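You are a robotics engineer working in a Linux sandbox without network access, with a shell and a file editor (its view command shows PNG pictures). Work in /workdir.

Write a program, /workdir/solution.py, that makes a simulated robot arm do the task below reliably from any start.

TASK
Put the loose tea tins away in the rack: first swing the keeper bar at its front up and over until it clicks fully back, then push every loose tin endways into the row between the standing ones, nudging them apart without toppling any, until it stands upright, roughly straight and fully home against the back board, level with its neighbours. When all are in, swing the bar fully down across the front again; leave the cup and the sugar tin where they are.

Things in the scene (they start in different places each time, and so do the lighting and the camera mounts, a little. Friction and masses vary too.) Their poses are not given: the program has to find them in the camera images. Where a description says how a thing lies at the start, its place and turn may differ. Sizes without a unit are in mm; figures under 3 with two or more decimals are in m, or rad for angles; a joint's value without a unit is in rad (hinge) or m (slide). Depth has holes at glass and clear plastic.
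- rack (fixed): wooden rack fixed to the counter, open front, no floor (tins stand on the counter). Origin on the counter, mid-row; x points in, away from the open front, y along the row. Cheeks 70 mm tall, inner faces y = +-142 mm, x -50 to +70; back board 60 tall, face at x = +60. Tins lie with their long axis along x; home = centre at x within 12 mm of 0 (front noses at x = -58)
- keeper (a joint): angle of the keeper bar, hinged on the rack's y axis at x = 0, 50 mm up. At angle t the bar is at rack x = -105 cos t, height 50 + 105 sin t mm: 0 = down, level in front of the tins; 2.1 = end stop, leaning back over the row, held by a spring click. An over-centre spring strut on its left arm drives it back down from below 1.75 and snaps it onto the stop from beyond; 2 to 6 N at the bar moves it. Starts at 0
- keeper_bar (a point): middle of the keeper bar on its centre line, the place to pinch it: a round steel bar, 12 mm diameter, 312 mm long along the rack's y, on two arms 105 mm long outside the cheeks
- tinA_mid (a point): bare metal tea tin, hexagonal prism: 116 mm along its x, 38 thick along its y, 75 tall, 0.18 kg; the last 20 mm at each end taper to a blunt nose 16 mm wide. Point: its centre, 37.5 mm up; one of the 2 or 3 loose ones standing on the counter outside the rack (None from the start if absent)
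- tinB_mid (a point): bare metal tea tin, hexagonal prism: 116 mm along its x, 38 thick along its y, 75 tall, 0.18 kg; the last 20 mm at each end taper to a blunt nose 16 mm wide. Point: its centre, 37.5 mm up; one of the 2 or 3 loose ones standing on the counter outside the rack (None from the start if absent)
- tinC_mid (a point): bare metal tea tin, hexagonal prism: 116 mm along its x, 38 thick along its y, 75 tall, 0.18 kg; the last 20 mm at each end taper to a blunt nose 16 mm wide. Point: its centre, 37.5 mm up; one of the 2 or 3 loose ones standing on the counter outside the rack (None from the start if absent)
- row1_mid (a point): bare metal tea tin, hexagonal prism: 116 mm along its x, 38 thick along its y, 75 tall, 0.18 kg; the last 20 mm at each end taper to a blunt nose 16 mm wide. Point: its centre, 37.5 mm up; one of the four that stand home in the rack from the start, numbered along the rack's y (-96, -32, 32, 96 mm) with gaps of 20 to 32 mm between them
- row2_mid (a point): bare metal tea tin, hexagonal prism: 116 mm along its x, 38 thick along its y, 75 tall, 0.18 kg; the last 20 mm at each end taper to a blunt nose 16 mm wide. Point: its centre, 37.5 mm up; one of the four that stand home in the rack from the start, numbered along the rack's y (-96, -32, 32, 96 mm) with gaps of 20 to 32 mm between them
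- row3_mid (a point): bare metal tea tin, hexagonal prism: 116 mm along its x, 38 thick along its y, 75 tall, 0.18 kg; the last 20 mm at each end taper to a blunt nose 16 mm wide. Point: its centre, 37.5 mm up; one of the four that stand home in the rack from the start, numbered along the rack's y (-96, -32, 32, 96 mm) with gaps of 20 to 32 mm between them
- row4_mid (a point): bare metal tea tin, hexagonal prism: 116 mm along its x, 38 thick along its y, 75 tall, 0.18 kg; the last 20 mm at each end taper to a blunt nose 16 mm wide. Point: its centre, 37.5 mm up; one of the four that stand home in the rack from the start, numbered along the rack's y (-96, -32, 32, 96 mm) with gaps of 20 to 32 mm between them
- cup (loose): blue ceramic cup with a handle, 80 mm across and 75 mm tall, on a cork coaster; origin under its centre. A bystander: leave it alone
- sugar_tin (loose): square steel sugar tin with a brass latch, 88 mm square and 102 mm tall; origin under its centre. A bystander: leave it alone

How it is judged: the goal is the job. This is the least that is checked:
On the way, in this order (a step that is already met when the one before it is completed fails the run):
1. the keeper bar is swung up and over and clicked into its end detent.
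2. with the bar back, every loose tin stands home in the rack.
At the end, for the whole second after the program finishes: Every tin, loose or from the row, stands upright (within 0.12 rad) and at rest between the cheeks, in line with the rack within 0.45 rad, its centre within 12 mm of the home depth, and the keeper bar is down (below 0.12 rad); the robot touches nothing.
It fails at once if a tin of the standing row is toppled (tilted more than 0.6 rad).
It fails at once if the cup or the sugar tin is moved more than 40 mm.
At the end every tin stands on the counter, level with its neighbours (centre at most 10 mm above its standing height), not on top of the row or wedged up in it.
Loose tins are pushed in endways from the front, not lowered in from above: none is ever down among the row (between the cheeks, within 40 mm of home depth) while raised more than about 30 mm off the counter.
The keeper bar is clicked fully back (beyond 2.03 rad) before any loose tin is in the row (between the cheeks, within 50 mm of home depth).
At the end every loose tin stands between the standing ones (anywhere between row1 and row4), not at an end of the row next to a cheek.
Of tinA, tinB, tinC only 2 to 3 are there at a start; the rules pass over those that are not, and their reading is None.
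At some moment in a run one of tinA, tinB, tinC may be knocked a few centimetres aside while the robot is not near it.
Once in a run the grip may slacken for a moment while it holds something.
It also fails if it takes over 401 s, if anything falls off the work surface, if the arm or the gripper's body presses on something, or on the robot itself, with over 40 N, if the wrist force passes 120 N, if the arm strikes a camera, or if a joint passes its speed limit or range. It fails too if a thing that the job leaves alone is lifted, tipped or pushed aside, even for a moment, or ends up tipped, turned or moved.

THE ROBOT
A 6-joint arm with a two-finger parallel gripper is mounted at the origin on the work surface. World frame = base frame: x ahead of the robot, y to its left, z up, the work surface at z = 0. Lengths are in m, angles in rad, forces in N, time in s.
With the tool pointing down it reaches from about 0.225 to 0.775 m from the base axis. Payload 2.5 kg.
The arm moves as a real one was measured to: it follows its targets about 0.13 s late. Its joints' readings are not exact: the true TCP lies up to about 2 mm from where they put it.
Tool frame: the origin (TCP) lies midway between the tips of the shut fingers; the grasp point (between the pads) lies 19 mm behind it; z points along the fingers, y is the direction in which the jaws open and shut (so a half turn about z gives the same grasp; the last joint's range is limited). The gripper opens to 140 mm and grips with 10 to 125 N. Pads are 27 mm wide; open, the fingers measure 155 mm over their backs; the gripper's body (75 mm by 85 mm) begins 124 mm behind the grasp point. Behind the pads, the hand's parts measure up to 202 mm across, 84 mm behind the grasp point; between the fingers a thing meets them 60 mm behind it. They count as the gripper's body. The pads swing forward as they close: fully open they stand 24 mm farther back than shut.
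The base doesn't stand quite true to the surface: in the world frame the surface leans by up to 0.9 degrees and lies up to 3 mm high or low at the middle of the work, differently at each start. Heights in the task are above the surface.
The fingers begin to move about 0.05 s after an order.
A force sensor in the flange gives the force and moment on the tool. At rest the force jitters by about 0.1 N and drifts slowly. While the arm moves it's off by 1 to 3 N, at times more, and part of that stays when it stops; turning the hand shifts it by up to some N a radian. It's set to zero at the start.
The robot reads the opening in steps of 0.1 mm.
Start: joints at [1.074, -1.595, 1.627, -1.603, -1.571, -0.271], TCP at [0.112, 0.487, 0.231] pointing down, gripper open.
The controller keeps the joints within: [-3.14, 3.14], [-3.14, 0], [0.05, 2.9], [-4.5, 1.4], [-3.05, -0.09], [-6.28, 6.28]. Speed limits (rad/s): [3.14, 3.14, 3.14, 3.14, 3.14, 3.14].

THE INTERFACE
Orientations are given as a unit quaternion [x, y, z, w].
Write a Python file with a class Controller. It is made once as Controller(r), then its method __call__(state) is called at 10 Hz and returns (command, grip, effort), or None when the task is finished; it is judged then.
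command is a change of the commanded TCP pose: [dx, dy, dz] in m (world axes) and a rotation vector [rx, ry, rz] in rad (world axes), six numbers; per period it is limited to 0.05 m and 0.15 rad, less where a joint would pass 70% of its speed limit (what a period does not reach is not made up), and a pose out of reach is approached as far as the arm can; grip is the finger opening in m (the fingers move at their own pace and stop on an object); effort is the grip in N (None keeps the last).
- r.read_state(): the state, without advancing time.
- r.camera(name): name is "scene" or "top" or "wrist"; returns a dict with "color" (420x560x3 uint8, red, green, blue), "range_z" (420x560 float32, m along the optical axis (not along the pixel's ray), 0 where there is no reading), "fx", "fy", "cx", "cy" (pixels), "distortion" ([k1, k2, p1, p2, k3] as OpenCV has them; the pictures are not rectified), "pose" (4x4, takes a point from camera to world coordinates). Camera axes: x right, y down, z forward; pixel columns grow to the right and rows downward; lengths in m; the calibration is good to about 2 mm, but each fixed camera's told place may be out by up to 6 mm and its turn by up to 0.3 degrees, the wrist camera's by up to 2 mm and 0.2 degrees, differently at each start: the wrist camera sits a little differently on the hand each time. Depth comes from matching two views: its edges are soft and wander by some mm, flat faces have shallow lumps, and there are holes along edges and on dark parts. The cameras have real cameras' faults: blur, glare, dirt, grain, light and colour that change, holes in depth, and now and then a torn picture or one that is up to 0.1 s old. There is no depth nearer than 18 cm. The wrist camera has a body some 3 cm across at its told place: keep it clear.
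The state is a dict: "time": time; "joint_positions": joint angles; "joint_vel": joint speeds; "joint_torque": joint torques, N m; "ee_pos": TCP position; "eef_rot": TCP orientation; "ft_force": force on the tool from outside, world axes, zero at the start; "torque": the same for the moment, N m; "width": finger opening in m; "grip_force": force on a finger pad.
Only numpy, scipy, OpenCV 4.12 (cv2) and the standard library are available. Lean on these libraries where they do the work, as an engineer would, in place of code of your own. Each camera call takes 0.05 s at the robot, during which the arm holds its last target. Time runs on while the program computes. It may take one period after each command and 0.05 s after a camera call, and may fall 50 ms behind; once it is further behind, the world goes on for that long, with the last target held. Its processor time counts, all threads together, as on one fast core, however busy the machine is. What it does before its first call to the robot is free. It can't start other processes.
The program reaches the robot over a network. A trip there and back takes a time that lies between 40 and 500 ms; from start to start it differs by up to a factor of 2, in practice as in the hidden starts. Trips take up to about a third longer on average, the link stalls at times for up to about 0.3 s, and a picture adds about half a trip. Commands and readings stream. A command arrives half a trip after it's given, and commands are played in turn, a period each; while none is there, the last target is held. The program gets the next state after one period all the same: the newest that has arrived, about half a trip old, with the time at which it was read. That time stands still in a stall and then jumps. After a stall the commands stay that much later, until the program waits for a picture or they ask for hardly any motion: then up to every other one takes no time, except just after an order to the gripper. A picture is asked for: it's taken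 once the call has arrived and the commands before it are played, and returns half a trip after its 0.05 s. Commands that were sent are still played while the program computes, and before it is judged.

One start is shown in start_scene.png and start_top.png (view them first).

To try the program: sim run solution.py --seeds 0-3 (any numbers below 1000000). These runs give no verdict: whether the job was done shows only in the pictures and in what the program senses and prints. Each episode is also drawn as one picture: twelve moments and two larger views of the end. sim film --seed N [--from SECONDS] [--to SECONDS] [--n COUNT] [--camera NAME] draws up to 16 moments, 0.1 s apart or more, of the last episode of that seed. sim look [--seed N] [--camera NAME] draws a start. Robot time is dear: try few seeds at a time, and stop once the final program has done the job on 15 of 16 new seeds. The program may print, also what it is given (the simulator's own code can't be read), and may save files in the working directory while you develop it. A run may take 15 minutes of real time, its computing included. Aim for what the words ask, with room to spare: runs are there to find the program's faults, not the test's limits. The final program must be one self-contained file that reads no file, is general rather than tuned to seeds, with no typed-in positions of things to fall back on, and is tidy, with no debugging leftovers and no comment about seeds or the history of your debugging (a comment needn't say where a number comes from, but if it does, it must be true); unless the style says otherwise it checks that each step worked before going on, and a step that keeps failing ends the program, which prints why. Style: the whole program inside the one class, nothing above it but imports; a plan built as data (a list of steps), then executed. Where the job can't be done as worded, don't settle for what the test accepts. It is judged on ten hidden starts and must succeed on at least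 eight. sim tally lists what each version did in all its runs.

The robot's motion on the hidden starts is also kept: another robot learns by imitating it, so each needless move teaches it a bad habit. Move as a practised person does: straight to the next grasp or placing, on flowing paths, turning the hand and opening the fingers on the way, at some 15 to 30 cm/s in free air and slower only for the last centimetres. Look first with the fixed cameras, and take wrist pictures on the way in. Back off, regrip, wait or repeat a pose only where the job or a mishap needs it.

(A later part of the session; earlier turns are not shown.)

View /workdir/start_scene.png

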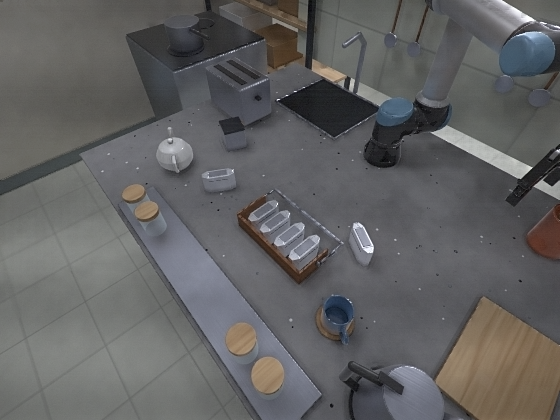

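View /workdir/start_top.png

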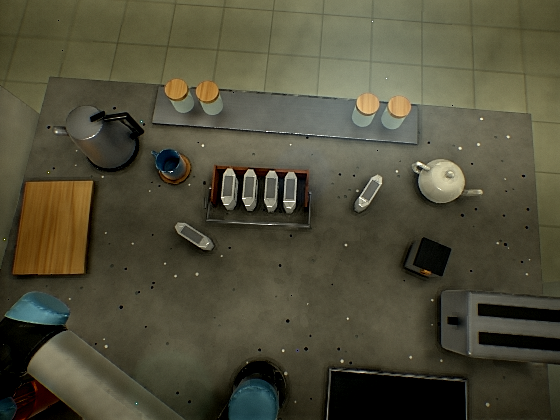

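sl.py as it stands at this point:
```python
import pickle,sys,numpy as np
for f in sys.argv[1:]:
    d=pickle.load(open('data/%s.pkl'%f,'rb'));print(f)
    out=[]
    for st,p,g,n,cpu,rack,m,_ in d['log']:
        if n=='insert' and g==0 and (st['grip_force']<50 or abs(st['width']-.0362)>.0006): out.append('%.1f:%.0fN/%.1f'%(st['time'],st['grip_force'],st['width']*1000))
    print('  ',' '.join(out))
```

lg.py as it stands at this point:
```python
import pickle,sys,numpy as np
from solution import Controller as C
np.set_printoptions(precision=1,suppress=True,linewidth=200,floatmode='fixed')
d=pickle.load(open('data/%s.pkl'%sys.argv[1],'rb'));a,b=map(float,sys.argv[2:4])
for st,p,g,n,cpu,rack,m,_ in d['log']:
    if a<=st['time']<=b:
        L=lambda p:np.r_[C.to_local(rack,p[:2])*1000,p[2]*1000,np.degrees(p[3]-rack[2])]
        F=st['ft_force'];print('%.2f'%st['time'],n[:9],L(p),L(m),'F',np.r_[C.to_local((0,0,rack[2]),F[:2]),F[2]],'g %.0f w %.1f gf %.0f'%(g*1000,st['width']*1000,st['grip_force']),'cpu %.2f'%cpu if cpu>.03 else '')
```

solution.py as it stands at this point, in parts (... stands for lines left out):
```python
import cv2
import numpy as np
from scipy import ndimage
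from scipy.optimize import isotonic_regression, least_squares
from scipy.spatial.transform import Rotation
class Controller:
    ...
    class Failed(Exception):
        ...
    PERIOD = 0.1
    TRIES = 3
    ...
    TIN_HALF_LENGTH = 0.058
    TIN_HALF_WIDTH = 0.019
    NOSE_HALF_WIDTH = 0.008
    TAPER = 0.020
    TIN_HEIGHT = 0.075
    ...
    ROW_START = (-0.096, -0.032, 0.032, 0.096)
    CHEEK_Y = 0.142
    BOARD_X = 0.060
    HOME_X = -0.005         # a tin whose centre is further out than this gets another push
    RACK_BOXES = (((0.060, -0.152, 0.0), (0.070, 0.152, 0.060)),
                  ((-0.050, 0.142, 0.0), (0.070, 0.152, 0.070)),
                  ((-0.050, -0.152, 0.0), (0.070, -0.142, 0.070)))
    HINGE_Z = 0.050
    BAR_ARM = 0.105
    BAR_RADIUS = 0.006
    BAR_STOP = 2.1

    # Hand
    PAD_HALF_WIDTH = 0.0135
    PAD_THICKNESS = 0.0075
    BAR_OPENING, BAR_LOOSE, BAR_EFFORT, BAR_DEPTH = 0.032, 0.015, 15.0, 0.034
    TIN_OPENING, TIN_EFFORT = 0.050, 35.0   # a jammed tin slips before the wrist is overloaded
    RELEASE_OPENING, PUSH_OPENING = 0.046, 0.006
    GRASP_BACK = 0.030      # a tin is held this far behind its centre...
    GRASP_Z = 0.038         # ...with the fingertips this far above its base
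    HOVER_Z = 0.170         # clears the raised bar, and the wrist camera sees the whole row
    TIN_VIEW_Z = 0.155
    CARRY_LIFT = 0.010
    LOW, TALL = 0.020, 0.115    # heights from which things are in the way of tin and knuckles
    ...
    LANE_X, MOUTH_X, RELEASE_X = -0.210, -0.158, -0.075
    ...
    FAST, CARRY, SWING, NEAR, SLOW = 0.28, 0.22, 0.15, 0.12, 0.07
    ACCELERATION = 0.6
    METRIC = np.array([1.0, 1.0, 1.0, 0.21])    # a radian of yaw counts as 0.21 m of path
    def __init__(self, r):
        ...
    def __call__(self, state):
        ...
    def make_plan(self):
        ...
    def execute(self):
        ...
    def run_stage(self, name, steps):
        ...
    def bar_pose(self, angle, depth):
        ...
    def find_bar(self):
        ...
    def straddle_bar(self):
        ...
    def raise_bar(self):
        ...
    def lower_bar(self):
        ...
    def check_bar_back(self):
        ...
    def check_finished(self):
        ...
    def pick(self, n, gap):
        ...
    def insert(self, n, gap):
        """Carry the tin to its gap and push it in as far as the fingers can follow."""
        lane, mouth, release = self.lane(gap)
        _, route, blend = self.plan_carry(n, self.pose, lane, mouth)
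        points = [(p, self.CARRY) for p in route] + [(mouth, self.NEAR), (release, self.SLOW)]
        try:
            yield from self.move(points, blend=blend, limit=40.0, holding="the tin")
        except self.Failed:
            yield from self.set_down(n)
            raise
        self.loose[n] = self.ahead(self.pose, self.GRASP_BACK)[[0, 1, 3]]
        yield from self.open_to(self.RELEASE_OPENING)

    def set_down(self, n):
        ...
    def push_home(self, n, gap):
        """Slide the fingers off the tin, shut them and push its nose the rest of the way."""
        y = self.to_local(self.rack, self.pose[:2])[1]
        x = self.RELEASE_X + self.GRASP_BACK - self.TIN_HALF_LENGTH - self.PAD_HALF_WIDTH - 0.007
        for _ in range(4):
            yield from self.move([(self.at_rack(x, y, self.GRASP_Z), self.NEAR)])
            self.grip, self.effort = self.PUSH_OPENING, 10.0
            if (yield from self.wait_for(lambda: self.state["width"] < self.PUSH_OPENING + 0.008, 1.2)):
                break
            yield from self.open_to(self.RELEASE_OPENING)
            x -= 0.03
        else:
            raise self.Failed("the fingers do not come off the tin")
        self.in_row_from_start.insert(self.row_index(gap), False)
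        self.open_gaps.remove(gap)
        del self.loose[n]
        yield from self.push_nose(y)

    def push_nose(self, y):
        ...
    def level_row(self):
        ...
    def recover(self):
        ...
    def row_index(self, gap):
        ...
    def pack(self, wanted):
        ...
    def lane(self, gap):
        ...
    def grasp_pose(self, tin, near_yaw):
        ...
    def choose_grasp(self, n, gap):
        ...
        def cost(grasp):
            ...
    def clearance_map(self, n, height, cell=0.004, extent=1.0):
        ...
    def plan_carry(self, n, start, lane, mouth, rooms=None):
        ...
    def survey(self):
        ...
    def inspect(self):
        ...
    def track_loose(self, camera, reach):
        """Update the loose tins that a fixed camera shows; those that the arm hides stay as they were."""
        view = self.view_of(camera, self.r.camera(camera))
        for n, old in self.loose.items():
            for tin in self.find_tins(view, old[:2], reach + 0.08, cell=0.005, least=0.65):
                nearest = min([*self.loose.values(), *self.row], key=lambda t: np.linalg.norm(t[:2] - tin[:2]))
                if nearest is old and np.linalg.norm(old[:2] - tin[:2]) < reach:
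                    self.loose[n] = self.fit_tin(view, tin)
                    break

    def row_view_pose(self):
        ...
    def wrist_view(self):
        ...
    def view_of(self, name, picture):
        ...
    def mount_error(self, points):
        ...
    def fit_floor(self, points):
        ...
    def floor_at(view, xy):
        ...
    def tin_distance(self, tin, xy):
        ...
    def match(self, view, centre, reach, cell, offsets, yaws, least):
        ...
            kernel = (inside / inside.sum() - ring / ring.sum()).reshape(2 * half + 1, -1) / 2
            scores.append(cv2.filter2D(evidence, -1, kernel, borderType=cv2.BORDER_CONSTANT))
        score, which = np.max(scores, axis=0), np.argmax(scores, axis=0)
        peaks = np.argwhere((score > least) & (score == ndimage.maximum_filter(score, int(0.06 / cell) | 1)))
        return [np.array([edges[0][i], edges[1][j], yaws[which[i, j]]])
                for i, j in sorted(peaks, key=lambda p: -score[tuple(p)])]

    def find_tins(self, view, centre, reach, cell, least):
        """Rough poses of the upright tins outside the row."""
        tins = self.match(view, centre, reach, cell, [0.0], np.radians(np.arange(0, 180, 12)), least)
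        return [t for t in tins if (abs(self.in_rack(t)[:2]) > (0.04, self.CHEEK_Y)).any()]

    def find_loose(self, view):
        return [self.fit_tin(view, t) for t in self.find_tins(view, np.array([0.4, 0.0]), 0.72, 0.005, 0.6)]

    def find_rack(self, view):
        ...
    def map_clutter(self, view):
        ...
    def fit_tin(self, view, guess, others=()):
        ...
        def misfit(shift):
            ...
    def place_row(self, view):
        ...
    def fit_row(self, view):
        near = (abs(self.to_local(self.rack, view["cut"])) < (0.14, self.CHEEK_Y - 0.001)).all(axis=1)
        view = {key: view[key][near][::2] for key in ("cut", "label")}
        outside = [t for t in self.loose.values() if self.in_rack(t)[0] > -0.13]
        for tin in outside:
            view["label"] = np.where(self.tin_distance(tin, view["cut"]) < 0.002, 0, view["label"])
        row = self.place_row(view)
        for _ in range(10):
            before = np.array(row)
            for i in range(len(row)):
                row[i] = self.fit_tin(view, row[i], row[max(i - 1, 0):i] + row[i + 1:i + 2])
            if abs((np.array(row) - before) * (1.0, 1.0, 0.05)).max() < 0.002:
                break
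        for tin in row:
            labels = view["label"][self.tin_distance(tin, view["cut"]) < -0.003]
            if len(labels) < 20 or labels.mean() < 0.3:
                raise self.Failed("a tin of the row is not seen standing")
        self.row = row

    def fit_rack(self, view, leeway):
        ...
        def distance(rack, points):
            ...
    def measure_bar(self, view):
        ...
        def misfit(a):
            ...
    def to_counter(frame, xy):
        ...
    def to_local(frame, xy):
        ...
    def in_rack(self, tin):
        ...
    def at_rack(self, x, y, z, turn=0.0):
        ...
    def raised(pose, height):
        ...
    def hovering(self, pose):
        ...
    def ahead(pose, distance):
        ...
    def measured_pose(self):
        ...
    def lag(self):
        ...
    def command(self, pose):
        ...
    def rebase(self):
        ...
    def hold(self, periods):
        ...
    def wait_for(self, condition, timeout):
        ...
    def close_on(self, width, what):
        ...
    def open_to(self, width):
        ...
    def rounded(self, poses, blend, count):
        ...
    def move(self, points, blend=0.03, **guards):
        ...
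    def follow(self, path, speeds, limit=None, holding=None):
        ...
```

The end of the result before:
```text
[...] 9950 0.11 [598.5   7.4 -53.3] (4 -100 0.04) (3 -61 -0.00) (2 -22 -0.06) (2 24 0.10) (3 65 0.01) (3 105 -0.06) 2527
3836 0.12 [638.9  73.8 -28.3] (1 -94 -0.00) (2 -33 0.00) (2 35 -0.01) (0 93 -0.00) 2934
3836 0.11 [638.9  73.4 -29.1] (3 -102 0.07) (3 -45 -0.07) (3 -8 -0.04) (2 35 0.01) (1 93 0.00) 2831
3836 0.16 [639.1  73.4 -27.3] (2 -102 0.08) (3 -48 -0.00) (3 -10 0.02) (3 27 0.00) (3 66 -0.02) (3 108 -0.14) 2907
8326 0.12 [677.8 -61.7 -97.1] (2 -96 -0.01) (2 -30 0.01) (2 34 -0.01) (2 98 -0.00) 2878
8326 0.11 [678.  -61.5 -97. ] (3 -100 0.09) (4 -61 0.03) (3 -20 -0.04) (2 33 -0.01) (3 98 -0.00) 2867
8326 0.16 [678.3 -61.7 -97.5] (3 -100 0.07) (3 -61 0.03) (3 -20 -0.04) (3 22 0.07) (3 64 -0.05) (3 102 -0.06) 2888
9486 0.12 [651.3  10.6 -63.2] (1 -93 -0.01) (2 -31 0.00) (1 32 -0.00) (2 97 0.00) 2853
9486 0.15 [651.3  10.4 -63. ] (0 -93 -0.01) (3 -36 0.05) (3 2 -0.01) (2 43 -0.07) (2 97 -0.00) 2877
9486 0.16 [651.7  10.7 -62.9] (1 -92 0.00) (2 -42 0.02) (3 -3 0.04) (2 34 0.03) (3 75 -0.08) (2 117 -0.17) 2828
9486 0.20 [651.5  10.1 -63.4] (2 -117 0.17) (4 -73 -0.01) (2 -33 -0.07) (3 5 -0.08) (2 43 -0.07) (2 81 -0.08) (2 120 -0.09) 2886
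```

```bash
cd /workdir; python3 - <<'E'
s=open('solution.py').read()
def sub(a,b):
    global s
    assert s.count(a)==1,(a,s.count(a));s=s.replace(a,b)
sub("np.array([0.4, 0.0]), 0.72, 0.005, 0.6)]","np.array([0.4, 0.0]), 0.72)]")
sub("reach + 0.08, cell=0.005, least=0.65)","reach + 0.08)")
sub("def find_tins(self, view, centre, reach, cell, least):","def find_tins(self, view, centre, reach, cell=0.005, least=0.68):")
sub("        return [t for t in tins if (abs(self.in_rack(t)[:2]) > (0.04, self.CHEEK_Y)).any()]\n",
'''        return [t for t in tins if (abs(self.in_rack(t)[:2]) > (0.04, self.CHEEK_Y)).any() and self.stands(view, t)]

    def stands(self, view, tin):
        """Whether the view shows a tin top within this outline."""
        near = (abs(view["cut"] - tin[:2]) < self.TIN_HALF_LENGTH).all(axis=1)
        labels = view["label"][near][self.tin_distance(tin, view["cut"][near]) < -0.003]
        return len(labels) >= 20 and labels.mean() > 0.3
''')
sub('''        for tin in row:
            labels = view["label"][self.tin_distance(tin, view["cut"]) < -0.003]
            if len(labels) < 20 or labels.mean() < 0.3:
                raise self.Failed("a tin of the row is not seen standing")
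''','''        if not all(self.stands(view, tin) for tin in row):
            raise self.Failed("a tin of the row is not seen standing")
''')
open('solution.py','w').write(s)
E
cat > faults.py <<'E'

_B2 = Controller
class Controller(_B2):
    def __init__(s, r):
        s.f=dict(bar=0,drop=0,jam=0,short=0); super().__init__(r)
    def command(s, pose):
        c,g,e = super().command(pose)
        if s.stepname=='raise_bar' and s.f['bar']<4 and s.pose[2]>0.04:
            s.f['bar']+=1; g=0.03
        if s.stepname=='insert' and s.f['drop']<16:
            s.f['drop']+=1
            if 9<=s.f['drop']<=12: g=0.045
        return c,g,e
    def lane(s,gap):
        L=super().lane(gap)
        if s.stepname=='insert' and len(s.loose)==1 and not s.f['jam']:
            s.f['jam']=1; y=s.to_counter(s.in_rack(s.row[s.row_index(gap)]),(-.058,0))[1]
            L=tuple(s.at_rack(s.to_local(s.rack,p[:2])[0],y,p[2]-s.rack_floor) for p in L)
        return L
    def push_nose(s,y):
        if not s.f['short']: s.f['short']=1; s.TIN_HALF_LENGTH=.058+.0125
        yield from super().push_nose(y)
        s.TIN_HALF_LENGTH=.058
E
cat solution.py devtail.py faults.py > devf.py; sim run devf.py --seeds 8-9 | tee out.txt; python3 sl.py $(grep -o 'run_[0-9]*' out.txt) | cut -c1-300
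```

```text
seed 8: stopped at 78.23 s: the force at the wrist passed 120 N (78.23 s, 1.53 s of it while the program computed)
  peaks (forces smoothed over 0.04 s; joint_speed as a share of its limit): {'wrist_N': 120.83, 'joint_speed': 0.4}
  printed:
    t 10.8 (1 -95 -0.00) (1 -31 0.00) (1 31 0.00) (1 96 0.01)
    Try 1 to swing the bar back failed at 10.8 s: the bar is not on its stop
    t 12.2 (2 -95 -0.01) (0 -30 -0.00) (1 31 -0.00) (0 96 -0.00)
    t 20.3 (2 -96 -0.00) (1 -30 0.00) (1 31 0.00) (1 96 -0.00)
    tin 0 moved [-3. 71. 18.] pick
    Try 1 to put tin 2 into the row failed at 28.7 s: the hand met more than 40 N
    tin 1 moved [  -71.  -297. -2161.] recover
    t 31.4 (2 -95 -0.00) (2 -30 -0.00) (1 31 0.00) (0 96 0.01)
    tin 1 moved [-12.  -4. -37.] pick
    t 41.6 (1 -96 -0.00) (3 -37 0.07) (-22 1 -0.02) (2 39 -0.10) (1 95 0.01)
    t 45.7 (1 -95 -0.01) (3 -38 0.06) (4 1 0.01) (3 41 -0.08) (0 95 0.01)
    t 57.9 (2 -117 0.14) (4 -74 0.02) (4 -36 0.00) (4 2 -0.01) (2 42 -0.06) (2 96 0.01)
    A push was cut short: the hand met more than 45 N
    t 76.4 (2 -117 0.14) (3 -74 0.01) (3 -36 -0.01) (4 3 -0.00) (3 42 -0.08) (5 -8 -0.19) (-10 97 0.00)
seed 9: ran (89.9 s, 1.77 s of it while the program computed)
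  peaks (forces smoothed over 0.04 s; joint_speed as a share of its limit): {'wrist_N': 42.0, 'joint_speed': 0.41}
  printed:
    t 10.2 (1 -93 -0.00) (0 -31 -0.00) (0 35 -0.00) (0 97 -0.00)
    Try 1 to swing the bar back failed at 10.2 s: the bar is not on its stop
    t 11.2 (1 -93 0.00) (1 -31 0.01) (0 34 -0.01) (-0 97 -0.00)
    tin 2 moved [   8.   10. -135.] straddle_bar
    t 19.1 (2 -92 0.00) (2 -31 0.01) (1 35 0.00) (1 97 -0.00)
    tin 2 moved [ -9. -10. 121.] pick
    Try 1 to put tin 1 into the row failed at 25.5 s: the tin slipped out of the fingers
    tin 0 moved [  -6. -274. -377.] recover
    t 28.1 (2 -92 0.01) (0 -31 -0.01) (2 36 -0.01) (2 97 0.00)
    tin 0 moved [  66.   89. -208.] pick
    t 38.4 (1 -92 0.02) (3 -38 0.06) (-21 2 -0.06) (3 39 -0.07) (2 97 -0.01)
    t 42.4 (2 -93 -0.00) (3 -39 0.03) (4 0 -0.05) (3 39 -0.06) (2 97 0.00)
    t 55.8 (1 -93 0.01) (3 -40 0.01) (-17 -1 -0.01) (4 36 0.01) (3 76 -0.06) (4 117 -0.17)
    t 59.6 (2 -92 0.01) (3 -39 0.04) (5 -0 0.04) (4 37 0.00) (4 76 -0.03) (2 117 -0.17)
    Try 1 to put tin 2 into the row failed at 68.2 s: the hand met more than 40 N
    tin 1 moved [-135.  344. -348.] recover
    t 70.8 (2 -92 0.01) (4 -39 0.00) (3 -0 -0.01) (4 37 0.01) (3 76 -0.04) (2 117 -0.17)
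    tin 1 moved [-18.  11.  16.] pick
    t 80.8 (3 -117 0.17) (4 -73 0.01) (3 -34 -0.05) (3 4 -0.06) (3 42 -0.04) (3 81 -0.04) (2 120 -0.10)
    t 88.1 (2 -117 0.19) (4 -73 0.00) (4 -33 -0.04) (4 5 -0.02) (2 43 -0.01) (2 81 -0.01) (1 119 -0.09)
    Done: the tins are in the row and the bar is down.
    run_7935202627 bar -0.001 rack [556.4  36.9  67.2] spread [1.  2.7 3.3] up [-0.0, -0.0, 2.1, 2.1, 2.1, 2.1, 2.1, 2.1, 2.1, 2.1] maxF {'find_bar': 3, 'straddle_bar': 4, 'raise_bar': 28, 'check_bar_back': 3, 'recover': 4, 'pick': 5, 'insert': 45, 'push_home': 4, 'push_nose': 20, 'level_row': 4, 'lower_bar': 7, 'check_finished': 4}
seed 8 drawn, picture: /workdir/pics/film_20_8.png
seed 9 drawn, picture: /workdir/pics/film_20_9.png
2 run
run_7935202627
   23.5:35N/37.0 23.6:36N/37.0 23.7:36N/37.0 23.8:35N/37.0 23.9:35N/37.0 24.0:35N/37.0 24.1:35N/37.0 24.2:35N/37.0 24.3:35N/37.0 24.4:35N/37.0 24.5:35N/37.0 24.6:0N/44.6 24.6:0N/45.0 24.8:0N/45.0 24.9:0N/45.0 25.0:3N/31.3 25.1:0N/6.0 25.2:0N/0.0 25.3:0N/0.0 25.4:0N/0.0 32.1:35N/37.0 32.2:35N/37.0 32
```

```bash
cd /workdir; sim film --seed 8 --from 66 --to 78.2 --n 16 --camera wrist; python3 lg.py run_7935202627 66 69 | cut -c1-130
```

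View /workdir/pics/film_20_8.png

```text
picture: /workdir/pics/part_2_8.png
66.00 insert [-198.1  -90.8   47.7    0.0] [-180.3 -170.8   48.4    0.6] F [-3.0 -1.1 -2.4] g 0 w 37.0 gf 35 
66.03 insert [-199.2  -72.4   47.2    0.0] [-182.5 -163.9   48.4    0.4] F [-2.2 -0.6 -3.4] g 0 w 37.0 gf 35 
66.19 insert [-197.7  -55.7   46.4    0.0] [-190.9 -130.9   48.2    0.1] F [-3.3 -1.1 -1.1] g 0 w 37.0 gf 35 
66.29 insert [-192.0  -44.3   45.2    0.0] [-194.3 -114.6   48.0    0.0] F [-2.6 -3.4 -1.8] g 0 w 37.0 gf 35 
66.40 insert [-182.3  -41.3   43.9    0.0] [-196.8  -97.7   47.7   -0.0] F [-4.3 -2.2 -2.7] g 0 w 37.0 gf 35 
66.50 insert [-171.2  -41.3   42.6    0.0] [-198.2  -79.8   47.3   -0.0] F [-2.8 -2.0 -2.2] g 0 w 37.0 gf 35 
66.59 insert [-160.9  -41.3   41.8    0.0] [-197.7  -64.3   46.7    0.0] F [-2.7  0.4 -1.5] g 0 w 37.0 gf 35 
66.70 insert [-151.4  -41.3   41.2    0.0] [-193.5  -50.0   45.6    0.0] F [-1.8 -0.3 -2.7] g 0 w 37.0 gf 35 
66.79 insert [-142.6  -41.3   40.8    0.0] [-186.5  -44.0   44.5    0.0] F [-2.7 -0.9 -1.8] g 0 w 37.0 gf 35 
66.89 insert [-134.3  -41.3   40.5    0.0] [-176.5  -41.9   43.3    0.0] F [-3.0 -2.2 -2.6] g 0 w 37.0 gf 35 
67.00 insert [-126.6  -41.3   40.2    0.0] [-165.4  -41.4   42.2    0.0] F [-3.3 -1.9 -2.1] g 0 w 37.0 gf 35 
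67.08 insert [-119.3  -41.3   40.1    0.0] [-158.0  -41.3   41.6    0.0] F [-2.6 -2.5 -2.5] g 0 w 37.0 gf 35 
67.19 insert [-112.3  -41.3   40.0    0.0] [-147.2  -41.3   41.0    0.0] F [-2.0 -1.5 -2.4] g 0 w 37.0 gf 35 
67.28 insert [-142.9  -41.2   39.6    0.0] [-142.9  -41.2   39.6    0.0] F [-43.1  -1.7  10.3] g 0 w 37.0 gf 37 
67.40 insert [-142.9  -41.2   39.6    0.0] [-134.7  -40.9   38.4    0.0] F [-43.4  -0.5   6.6] g 0 w 37.0 gf 38 
67.48 insert [-142.9  -41.2   39.6    0.0] [-128.6  -40.8   38.0    0.0] F [-44.6  -0.0   5.3] g 0 w 37.0 gf 39 
67.59 insert [-142.9  -41.2   39.6    0.0] [-122.6  -40.9   37.9    0.0] F [-38.8  -0.5   3.2] g 0 w 37.0 gf 39 
67.69 insert [-142.9  -41.2   39.6    0.0] [-131.3  -41.4   39.6    0.0] F [-3.8 -0.7 -0.9] g 0 w 37.0 gf 38 
67.79 insert [-144.9  -41.2   39.6    0.0] [-140.4  -41.1   39.6    0.0] F [-3.5 -1.4 -1.7] g 0 w 37.0 gf 38 
67.89 insert [-150.4  -41.2   39.6    0.0] [-142.4  -41.2   39.6    0.0] F [-2.4 -1.3 -2.2] g 0 w 37.0 gf 38 
67.99 insert [-155.9  -41.2   39.6    0.0] [-142.8  -41.1   39.6    0.0] F [-2.1 -1.5 -2.2] g 0 w 37.0 gf 38 
68.09 insert [-158.0  -41.2   39.6    0.0] [-143.0  -41.1   39.5    0.0] F [-1.6 -1.7 -2.5] g 0 w 37.0 gf 38 
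68.19 recover [-158.0  -41.2   39.6    0.0] [-144.4  -41.1   39.5    0.0] F [-1.4 -1.7 -2.2] g 0 w 37.0 gf 38 
68.29 recover [-158.0  -41.2   39.6    0.0] [-148.3  -41.1   39.5    0.0] F [-1.6 -1.5 -2.1] g 49 w 37.0 gf 38 
68.38 recover [-158.0  -41.2   39.6    0.0] [-152.9  -41.1   39.5    0.0] F [-2.0 -1.7 -2.7] g 49 w 37.0 gf 38 
68.50 recover [-158.0  -41.2   42.5    0.0] [-156.7  -41.2   39.6   -0.0] F [-1.9 -1.6 -1.8] g 49 w 37.0 gf 38 
68.60 recover [-158.0  -41.2   51.0    0.0] [-157.8  -41.1   39.5   -0.0] F [-1.9 -2.1 -0.5] g 49 w 41.0 gf 0 
68.70 recover [-158.0  -41.2   62.7    0.0] [-157.9  -41.2   39.6   -0.0] F [-2.4 -1.9 -0.6] g 49 w 48.9 gf 0 
68.80 recover [-158.0  -41.2   74.4    0.0] [-158.1  -41.2   39.7   -0.0] F [-2.0 -1.9 -1.2] g 49 w 49.0 gf 0 
68.89 recover [-158.0  -41.2   86.1    0.0] [-158.1  -41.1   41.6   -0.0] F [-1.5 -1.6 -1.1] g 49 w 49.0 gf 0 
68.98 recover [-158.0  -41.2   97.8    0.0] [-158.1  -41.1   46.9    0.0] F [-1.9 -1.2 -2.2] g 49 w 49.0 gf 0
```

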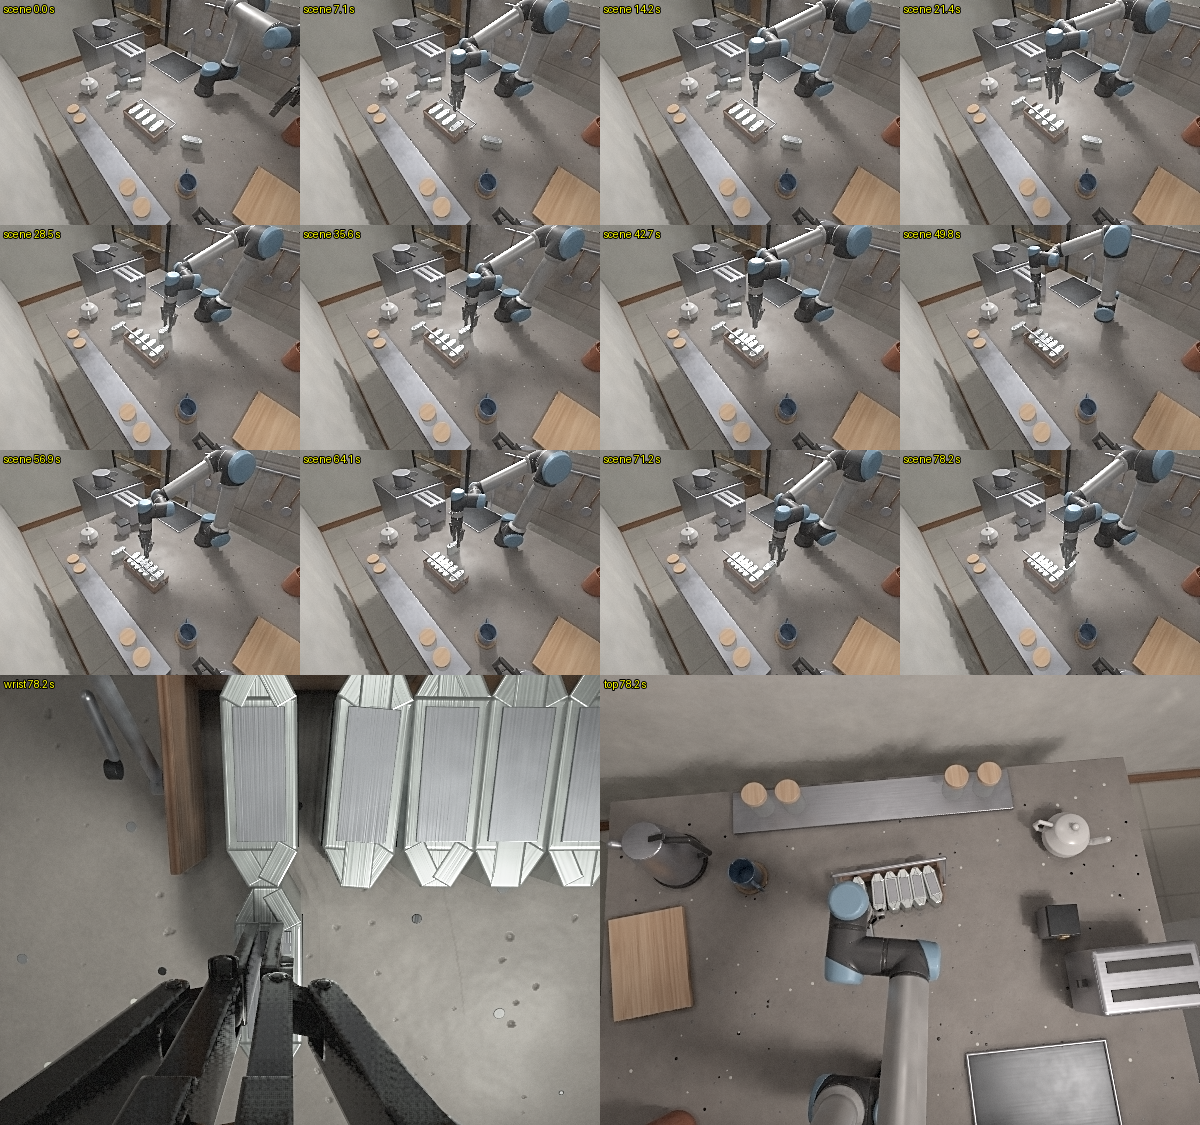

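```bash
cd /workdir; python3 - <<'E'
s=open('solution.py').read()
def rep(start,end,new):
    global s
    a=s.index(start);b=s.index(end,a);s=s[:a]+new+s[b:]
def sub(a,b):
    global s
    assert s.count(a)==1,(a,s.count(a));s=s.replace(a,b)
sub("0.050, 35.0 ","0.050, 50.0 ")
sub("blend=blend, limit=40.0","blend=blend, limit=28.0")
rep("        for _ in range(4):","        self.in_row_from_start.insert",'''        yield from self.move([(self.at_rack(x, y, self.GRASP_Z), self.NEAR)])
        self.grip, self.effort = self.PUSH_OPENING, 10.0
        if not (yield from self.wait_for(lambda: self.state["width"] < self.PUSH_OPENING + 0.006, 2.0)):
            raise self.Failed("the tin did not go in with the fingers")
''')
sub('''        if not all(self.stands(view, tin) for tin in row):
''','''        spacing = np.diff([self.in_rack(tin)[1] for tin in row])
        if spacing.min() < 1.6 * self.TIN_HALF_WIDTH or not all(self.stands(view, tin) for tin in row):
''')
open('solution.py','w').write(s)
E
sed -i 's/<50 or abs(st\[.width.\]-.0362)>.0006/<46/' sl.py
cat solution.py devtail.py faults.py > devf.py; cat solution.py devtail.py > dev.py; sim run devf.py --seeds 8 ; sim run dev.py --seeds 10-13 | tee out.txt; python3 sl.py $(grep -o 'run_[0-9]*' out.txt) | cut -c1-300
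```

```text
seed 8: ran (88.51 s, 1.53 s of it while the program computed)
  peaks (forces smoothed over 0.04 s; joint_speed as a share of its limit): {'wrist_N': 65.81, 'joint_speed': 0.41}
  printed:
    t 10.8 (1 -95 -0.00) (1 -31 0.00) (1 31 0.00) (1 96 0.01)
    Try 1 to swing the bar back failed at 10.8 s: the bar is not on its stop
    t 12.2 (1 -95 -0.00) (1 -30 0.00) (1 31 0.00) (0 96 -0.00)
    t 20.3 (2 -96 -0.01) (1 -30 0.00) (1 30 -0.00) (1 96 -0.00)
    tin 0 moved [-1. 73. -5.] pick
    Try 1 to put tin 2 into the row failed at 28.6 s: the hand met more than 28 N
    tin 1 moved [  -75.  -289. -2171.] recover
    t 31.3 (2 -95 -0.00) (2 -31 0.01) (2 31 0.01) (2 96 0.01)
    t 41.4 (3 -95 -0.01) (3 -37 0.05) (-23 1 -0.03) (2 40 -0.11) (1 96 -0.01)
    t 45.4 (2 -95 -0.00) (3 -38 0.06) (3 2 0.02) (3 42 -0.08) (1 96 0.00)
    t 57.8 (3 -117 0.14) (4 -74 0.02) (3 -35 0.01) (4 2 0.00) (2 42 -0.07) (2 96 0.00)
    Try 1 to put tin 1 into the row failed at 66.5 s: the hand met more than 28 N
    tin 0 moved [-189.  322.   22.] recover
    t 69.1 (2 -116 0.16) (3 -74 0.01) (3 -35 -0.01) (4 2 0.00) (3 43 -0.08) (4 97 -0.00)
    t 79.4 (2 -117 0.13) (3 -76 0.04) (4 -38 0.03) (4 1 0.05) (3 39 0.04) (4 77 0.02) (2 119 -0.12)
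    t 86.6 (1 -117 0.14) (3 -76 0.02) (3 -38 0.04) (2 -1 0.01) (2 38 0.06) (3 76 0.04) (2 118 -0.12)
    Done: the tins are in the row and the bar is down.
    run_8074171769 bar -0.003 rack [552.7 -35.   65.3] spread [0.6 1.  3.9] up [-0.0, -0.0, 2.1, 2.1, 2.1, 2.1, 2.1, 2.1, 2.1] maxF {'find_bar': 3, 'straddle_bar': 6, 'raise_bar': 16, 'check_bar_back': 6, 'recover': 65, 'pick': 8, 'insert': 61, 'push_home': 8, 'push_nose': 13, 'level_row': 6, 'lower_bar': 9, 'check_finished': 5}
seed 8 drawn, picture: /workdir/pics/film_21_8.png
1 run
seed 10: ran (44.12 s, 0.79 s of it while the program computed)
  peaks (forces smoothed over 0.04 s; joint_speed as a share of its limit): {'wrist_N': 11.27, 'joint_speed': 0.41}
  printed:
    t 10.8 (2 -97 -0.01) (1 -28 -0.00) (2 34 -0.01) (1 97 -0.01)
    t 22.9 (3 -100 0.03) (3 -61 0.01) (4 -22 -0.06) (1 33 0.00) (1 97 0.00)
    tin 1 moved [ 33. -15.  41.] pick
    t 35.3 (2 -100 0.02) (4 -62 -0.01) (3 -23 -0.04) (3 22 0.06) (4 63 -0.04) (3 102 -0.08)
    t 42.4 (3 -100 0.02) (4 -61 0.01) (4 -23 -0.04) (3 21 0.05) (4 62 -0.05) (3 101 -0.06)
    Done: the tins are in the row and the bar is down.
    run_8124247026 bar -0.001 rack [ 660.8 -101.8  -83.1] spread [0.7 0.9 1.1] up [2.11, 2.1, 2.1] maxF {'find_bar': 2, 'straddle_bar': 4, 'raise_bar': 9, 'check_bar_back': 2, 'pick': 4, 'insert': 5, 'push_home': 3, 'push_nose': 12, 'lower_bar': 10, 'check_finished': 3}
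seed 11: ran (43.65 s, 0.82 s of it while the program computed)
  peaks (forces smoothed over 0.04 s; joint_speed as a share of its limit): {'wrist_N': 28.77, 'joint_speed': 0.41}
  printed:
    t 10.6 (0 -93 -0.01) (2 -30 0.01) (2 31 0.00) (1 96 0.00)
    t 22.4 (1 -92 -0.00) (2 -30 -0.00) (3 27 0.08) (3 66 0.03) (4 106 -0.01)
    t 34.6 (2 -99 0.08) (2 -58 0.01) (3 -17 -0.07) (3 26 0.09) (3 66 0.00) (3 105 -0.01)
    t 41.8 (3 -99 0.07) (4 -59 0.01) (3 -18 -0.07) (2 25 0.08) (4 66 0.01) (2 105 -0.01)
    Done: the tins are in the row and the bar is down.
    run_8122414597 bar 0.001 rack [ 569.3  -56.8 -110.9] spread [2.  2.3 2.9] up [2.09, 2.1, 2.09] maxF {'find_bar': 2, 'straddle_bar': 3, 'raise_bar': 29, 'check_bar_back': 3, 'pick': 4, 'insert': 5, 'push_home': 3, 'push_nose': 16, 'lower_bar': 6, 'check_finished': 2}
seed 12: ran (58.81 s, 1.05 s of it while the program computed)
  peaks (forces smoothed over 0.04 s; joint_speed as a share of its limit): {'wrist_N': 20.26, 'joint_speed': 0.41}
  printed:
    t 10.8 (1 -97 0.00) (3 -28 0.03) (1 31 -0.01) (2 98 0.00)
    t 23.4 (1 -97 0.01) (3 -42 0.07) (3 -1 -0.05) (2 38 -0.10) (1 98 0.00)
    t 36.6 (1 -117 0.15) (3 -75 0.03) (2 -34 -0.09) (2 4 -0.09) (2 42 -0.08) (1 98 -0.01)
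    t 49.6 (2 -118 0.13) (3 -77 0.02) (0 -38 0.03) (2 -0 0.03) (3 38 0.04) (3 77 0.01) (2 118 -0.13)
    t 56.9 (2 -118 0.15) (3 -77 0.02) (1 -40 -0.02) (2 -2 -0.01) (2 37 0.04) (3 77 0.04) (1 118 -0.11)
    Done: the tins are in the row and the bar is down.
    run_8139063134 bar -0.003 rack [548.2 -28.2 -78.9] spread [1.  1.9 3.5] up [2.11, 2.1, 2.1, 2.1] maxF {'find_bar': 3, 'straddle_bar': 3, 'raise_bar': 11, 'check_bar_back': 2, 'pick': 5, 'insert': 8, 'push_home': 5, 'push_nose': 22, 'lower_bar': 11, 'check_finished': 3}
seed 13: ran (56.97 s, 0.97 s of it while the program computed)
  peaks (forces smoothed over 0.04 s; joint_speed as a share of its limit): {'wrist_N': 25.12, 'joint_speed': 0.41}
  printed:
    t 10.6 (0 -93 -0.01) (2 -28 0.01) (1 32 -0.01) (1 94 -0.01)
    t 23.0 (0 -93 -0.01) (2 -44 0.08) (2 -2 -0.08) (2 38 -0.11) (1 93 -0.00)
    t 35.3 (0 -92 0.00) (2 -46 0.02) (3 -6 -0.02) (2 32 -0.03) (3 72 -0.09) (2 116 -0.25)
    t 48.0 (2 -116 0.18) (4 -73 0.05) (3 -31 -0.07) (3 6 -0.09) (3 44 -0.08) (2 82 -0.09) (2 121 -0.08)
    t 55.1 (1 -116 0.19) (3 -69 -0.06) (2 -29 -0.04) (2 8 -0.05) (2 45 -0.07) (3 83 -0.06) (1 122 -0.06)
    Done: the tins are in the row and the bar is down.
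    run_8143434840 bar -0.001 rack [686.8  19.9 -52.7] spread [0.7 3.4 4.8] up [2.09, 2.1, 2.09, 2.09] maxF {'find_bar': 2, 'straddle_bar': 4, 'raise_bar': 21, 'check_bar_back': 4, 'pick': 7, 'insert': 16, 'push_home': 11, 'push_nose': 26, 'lower_bar': 7, 'check_finished': 4}
seed 10 drawn, picture: /workdir/pics/film_25_10.png
seed 11 drawn, picture: /workdir/pics/film_25_11.png
seed 12 drawn, picture: /workdir/pics/film_25_12.png
seed 13 drawn, picture: /workdir/pics/film_25_13.png
4 run
run_8124247026
   
run_8122414597
   
run_8139063134
   
run_8143434840
```

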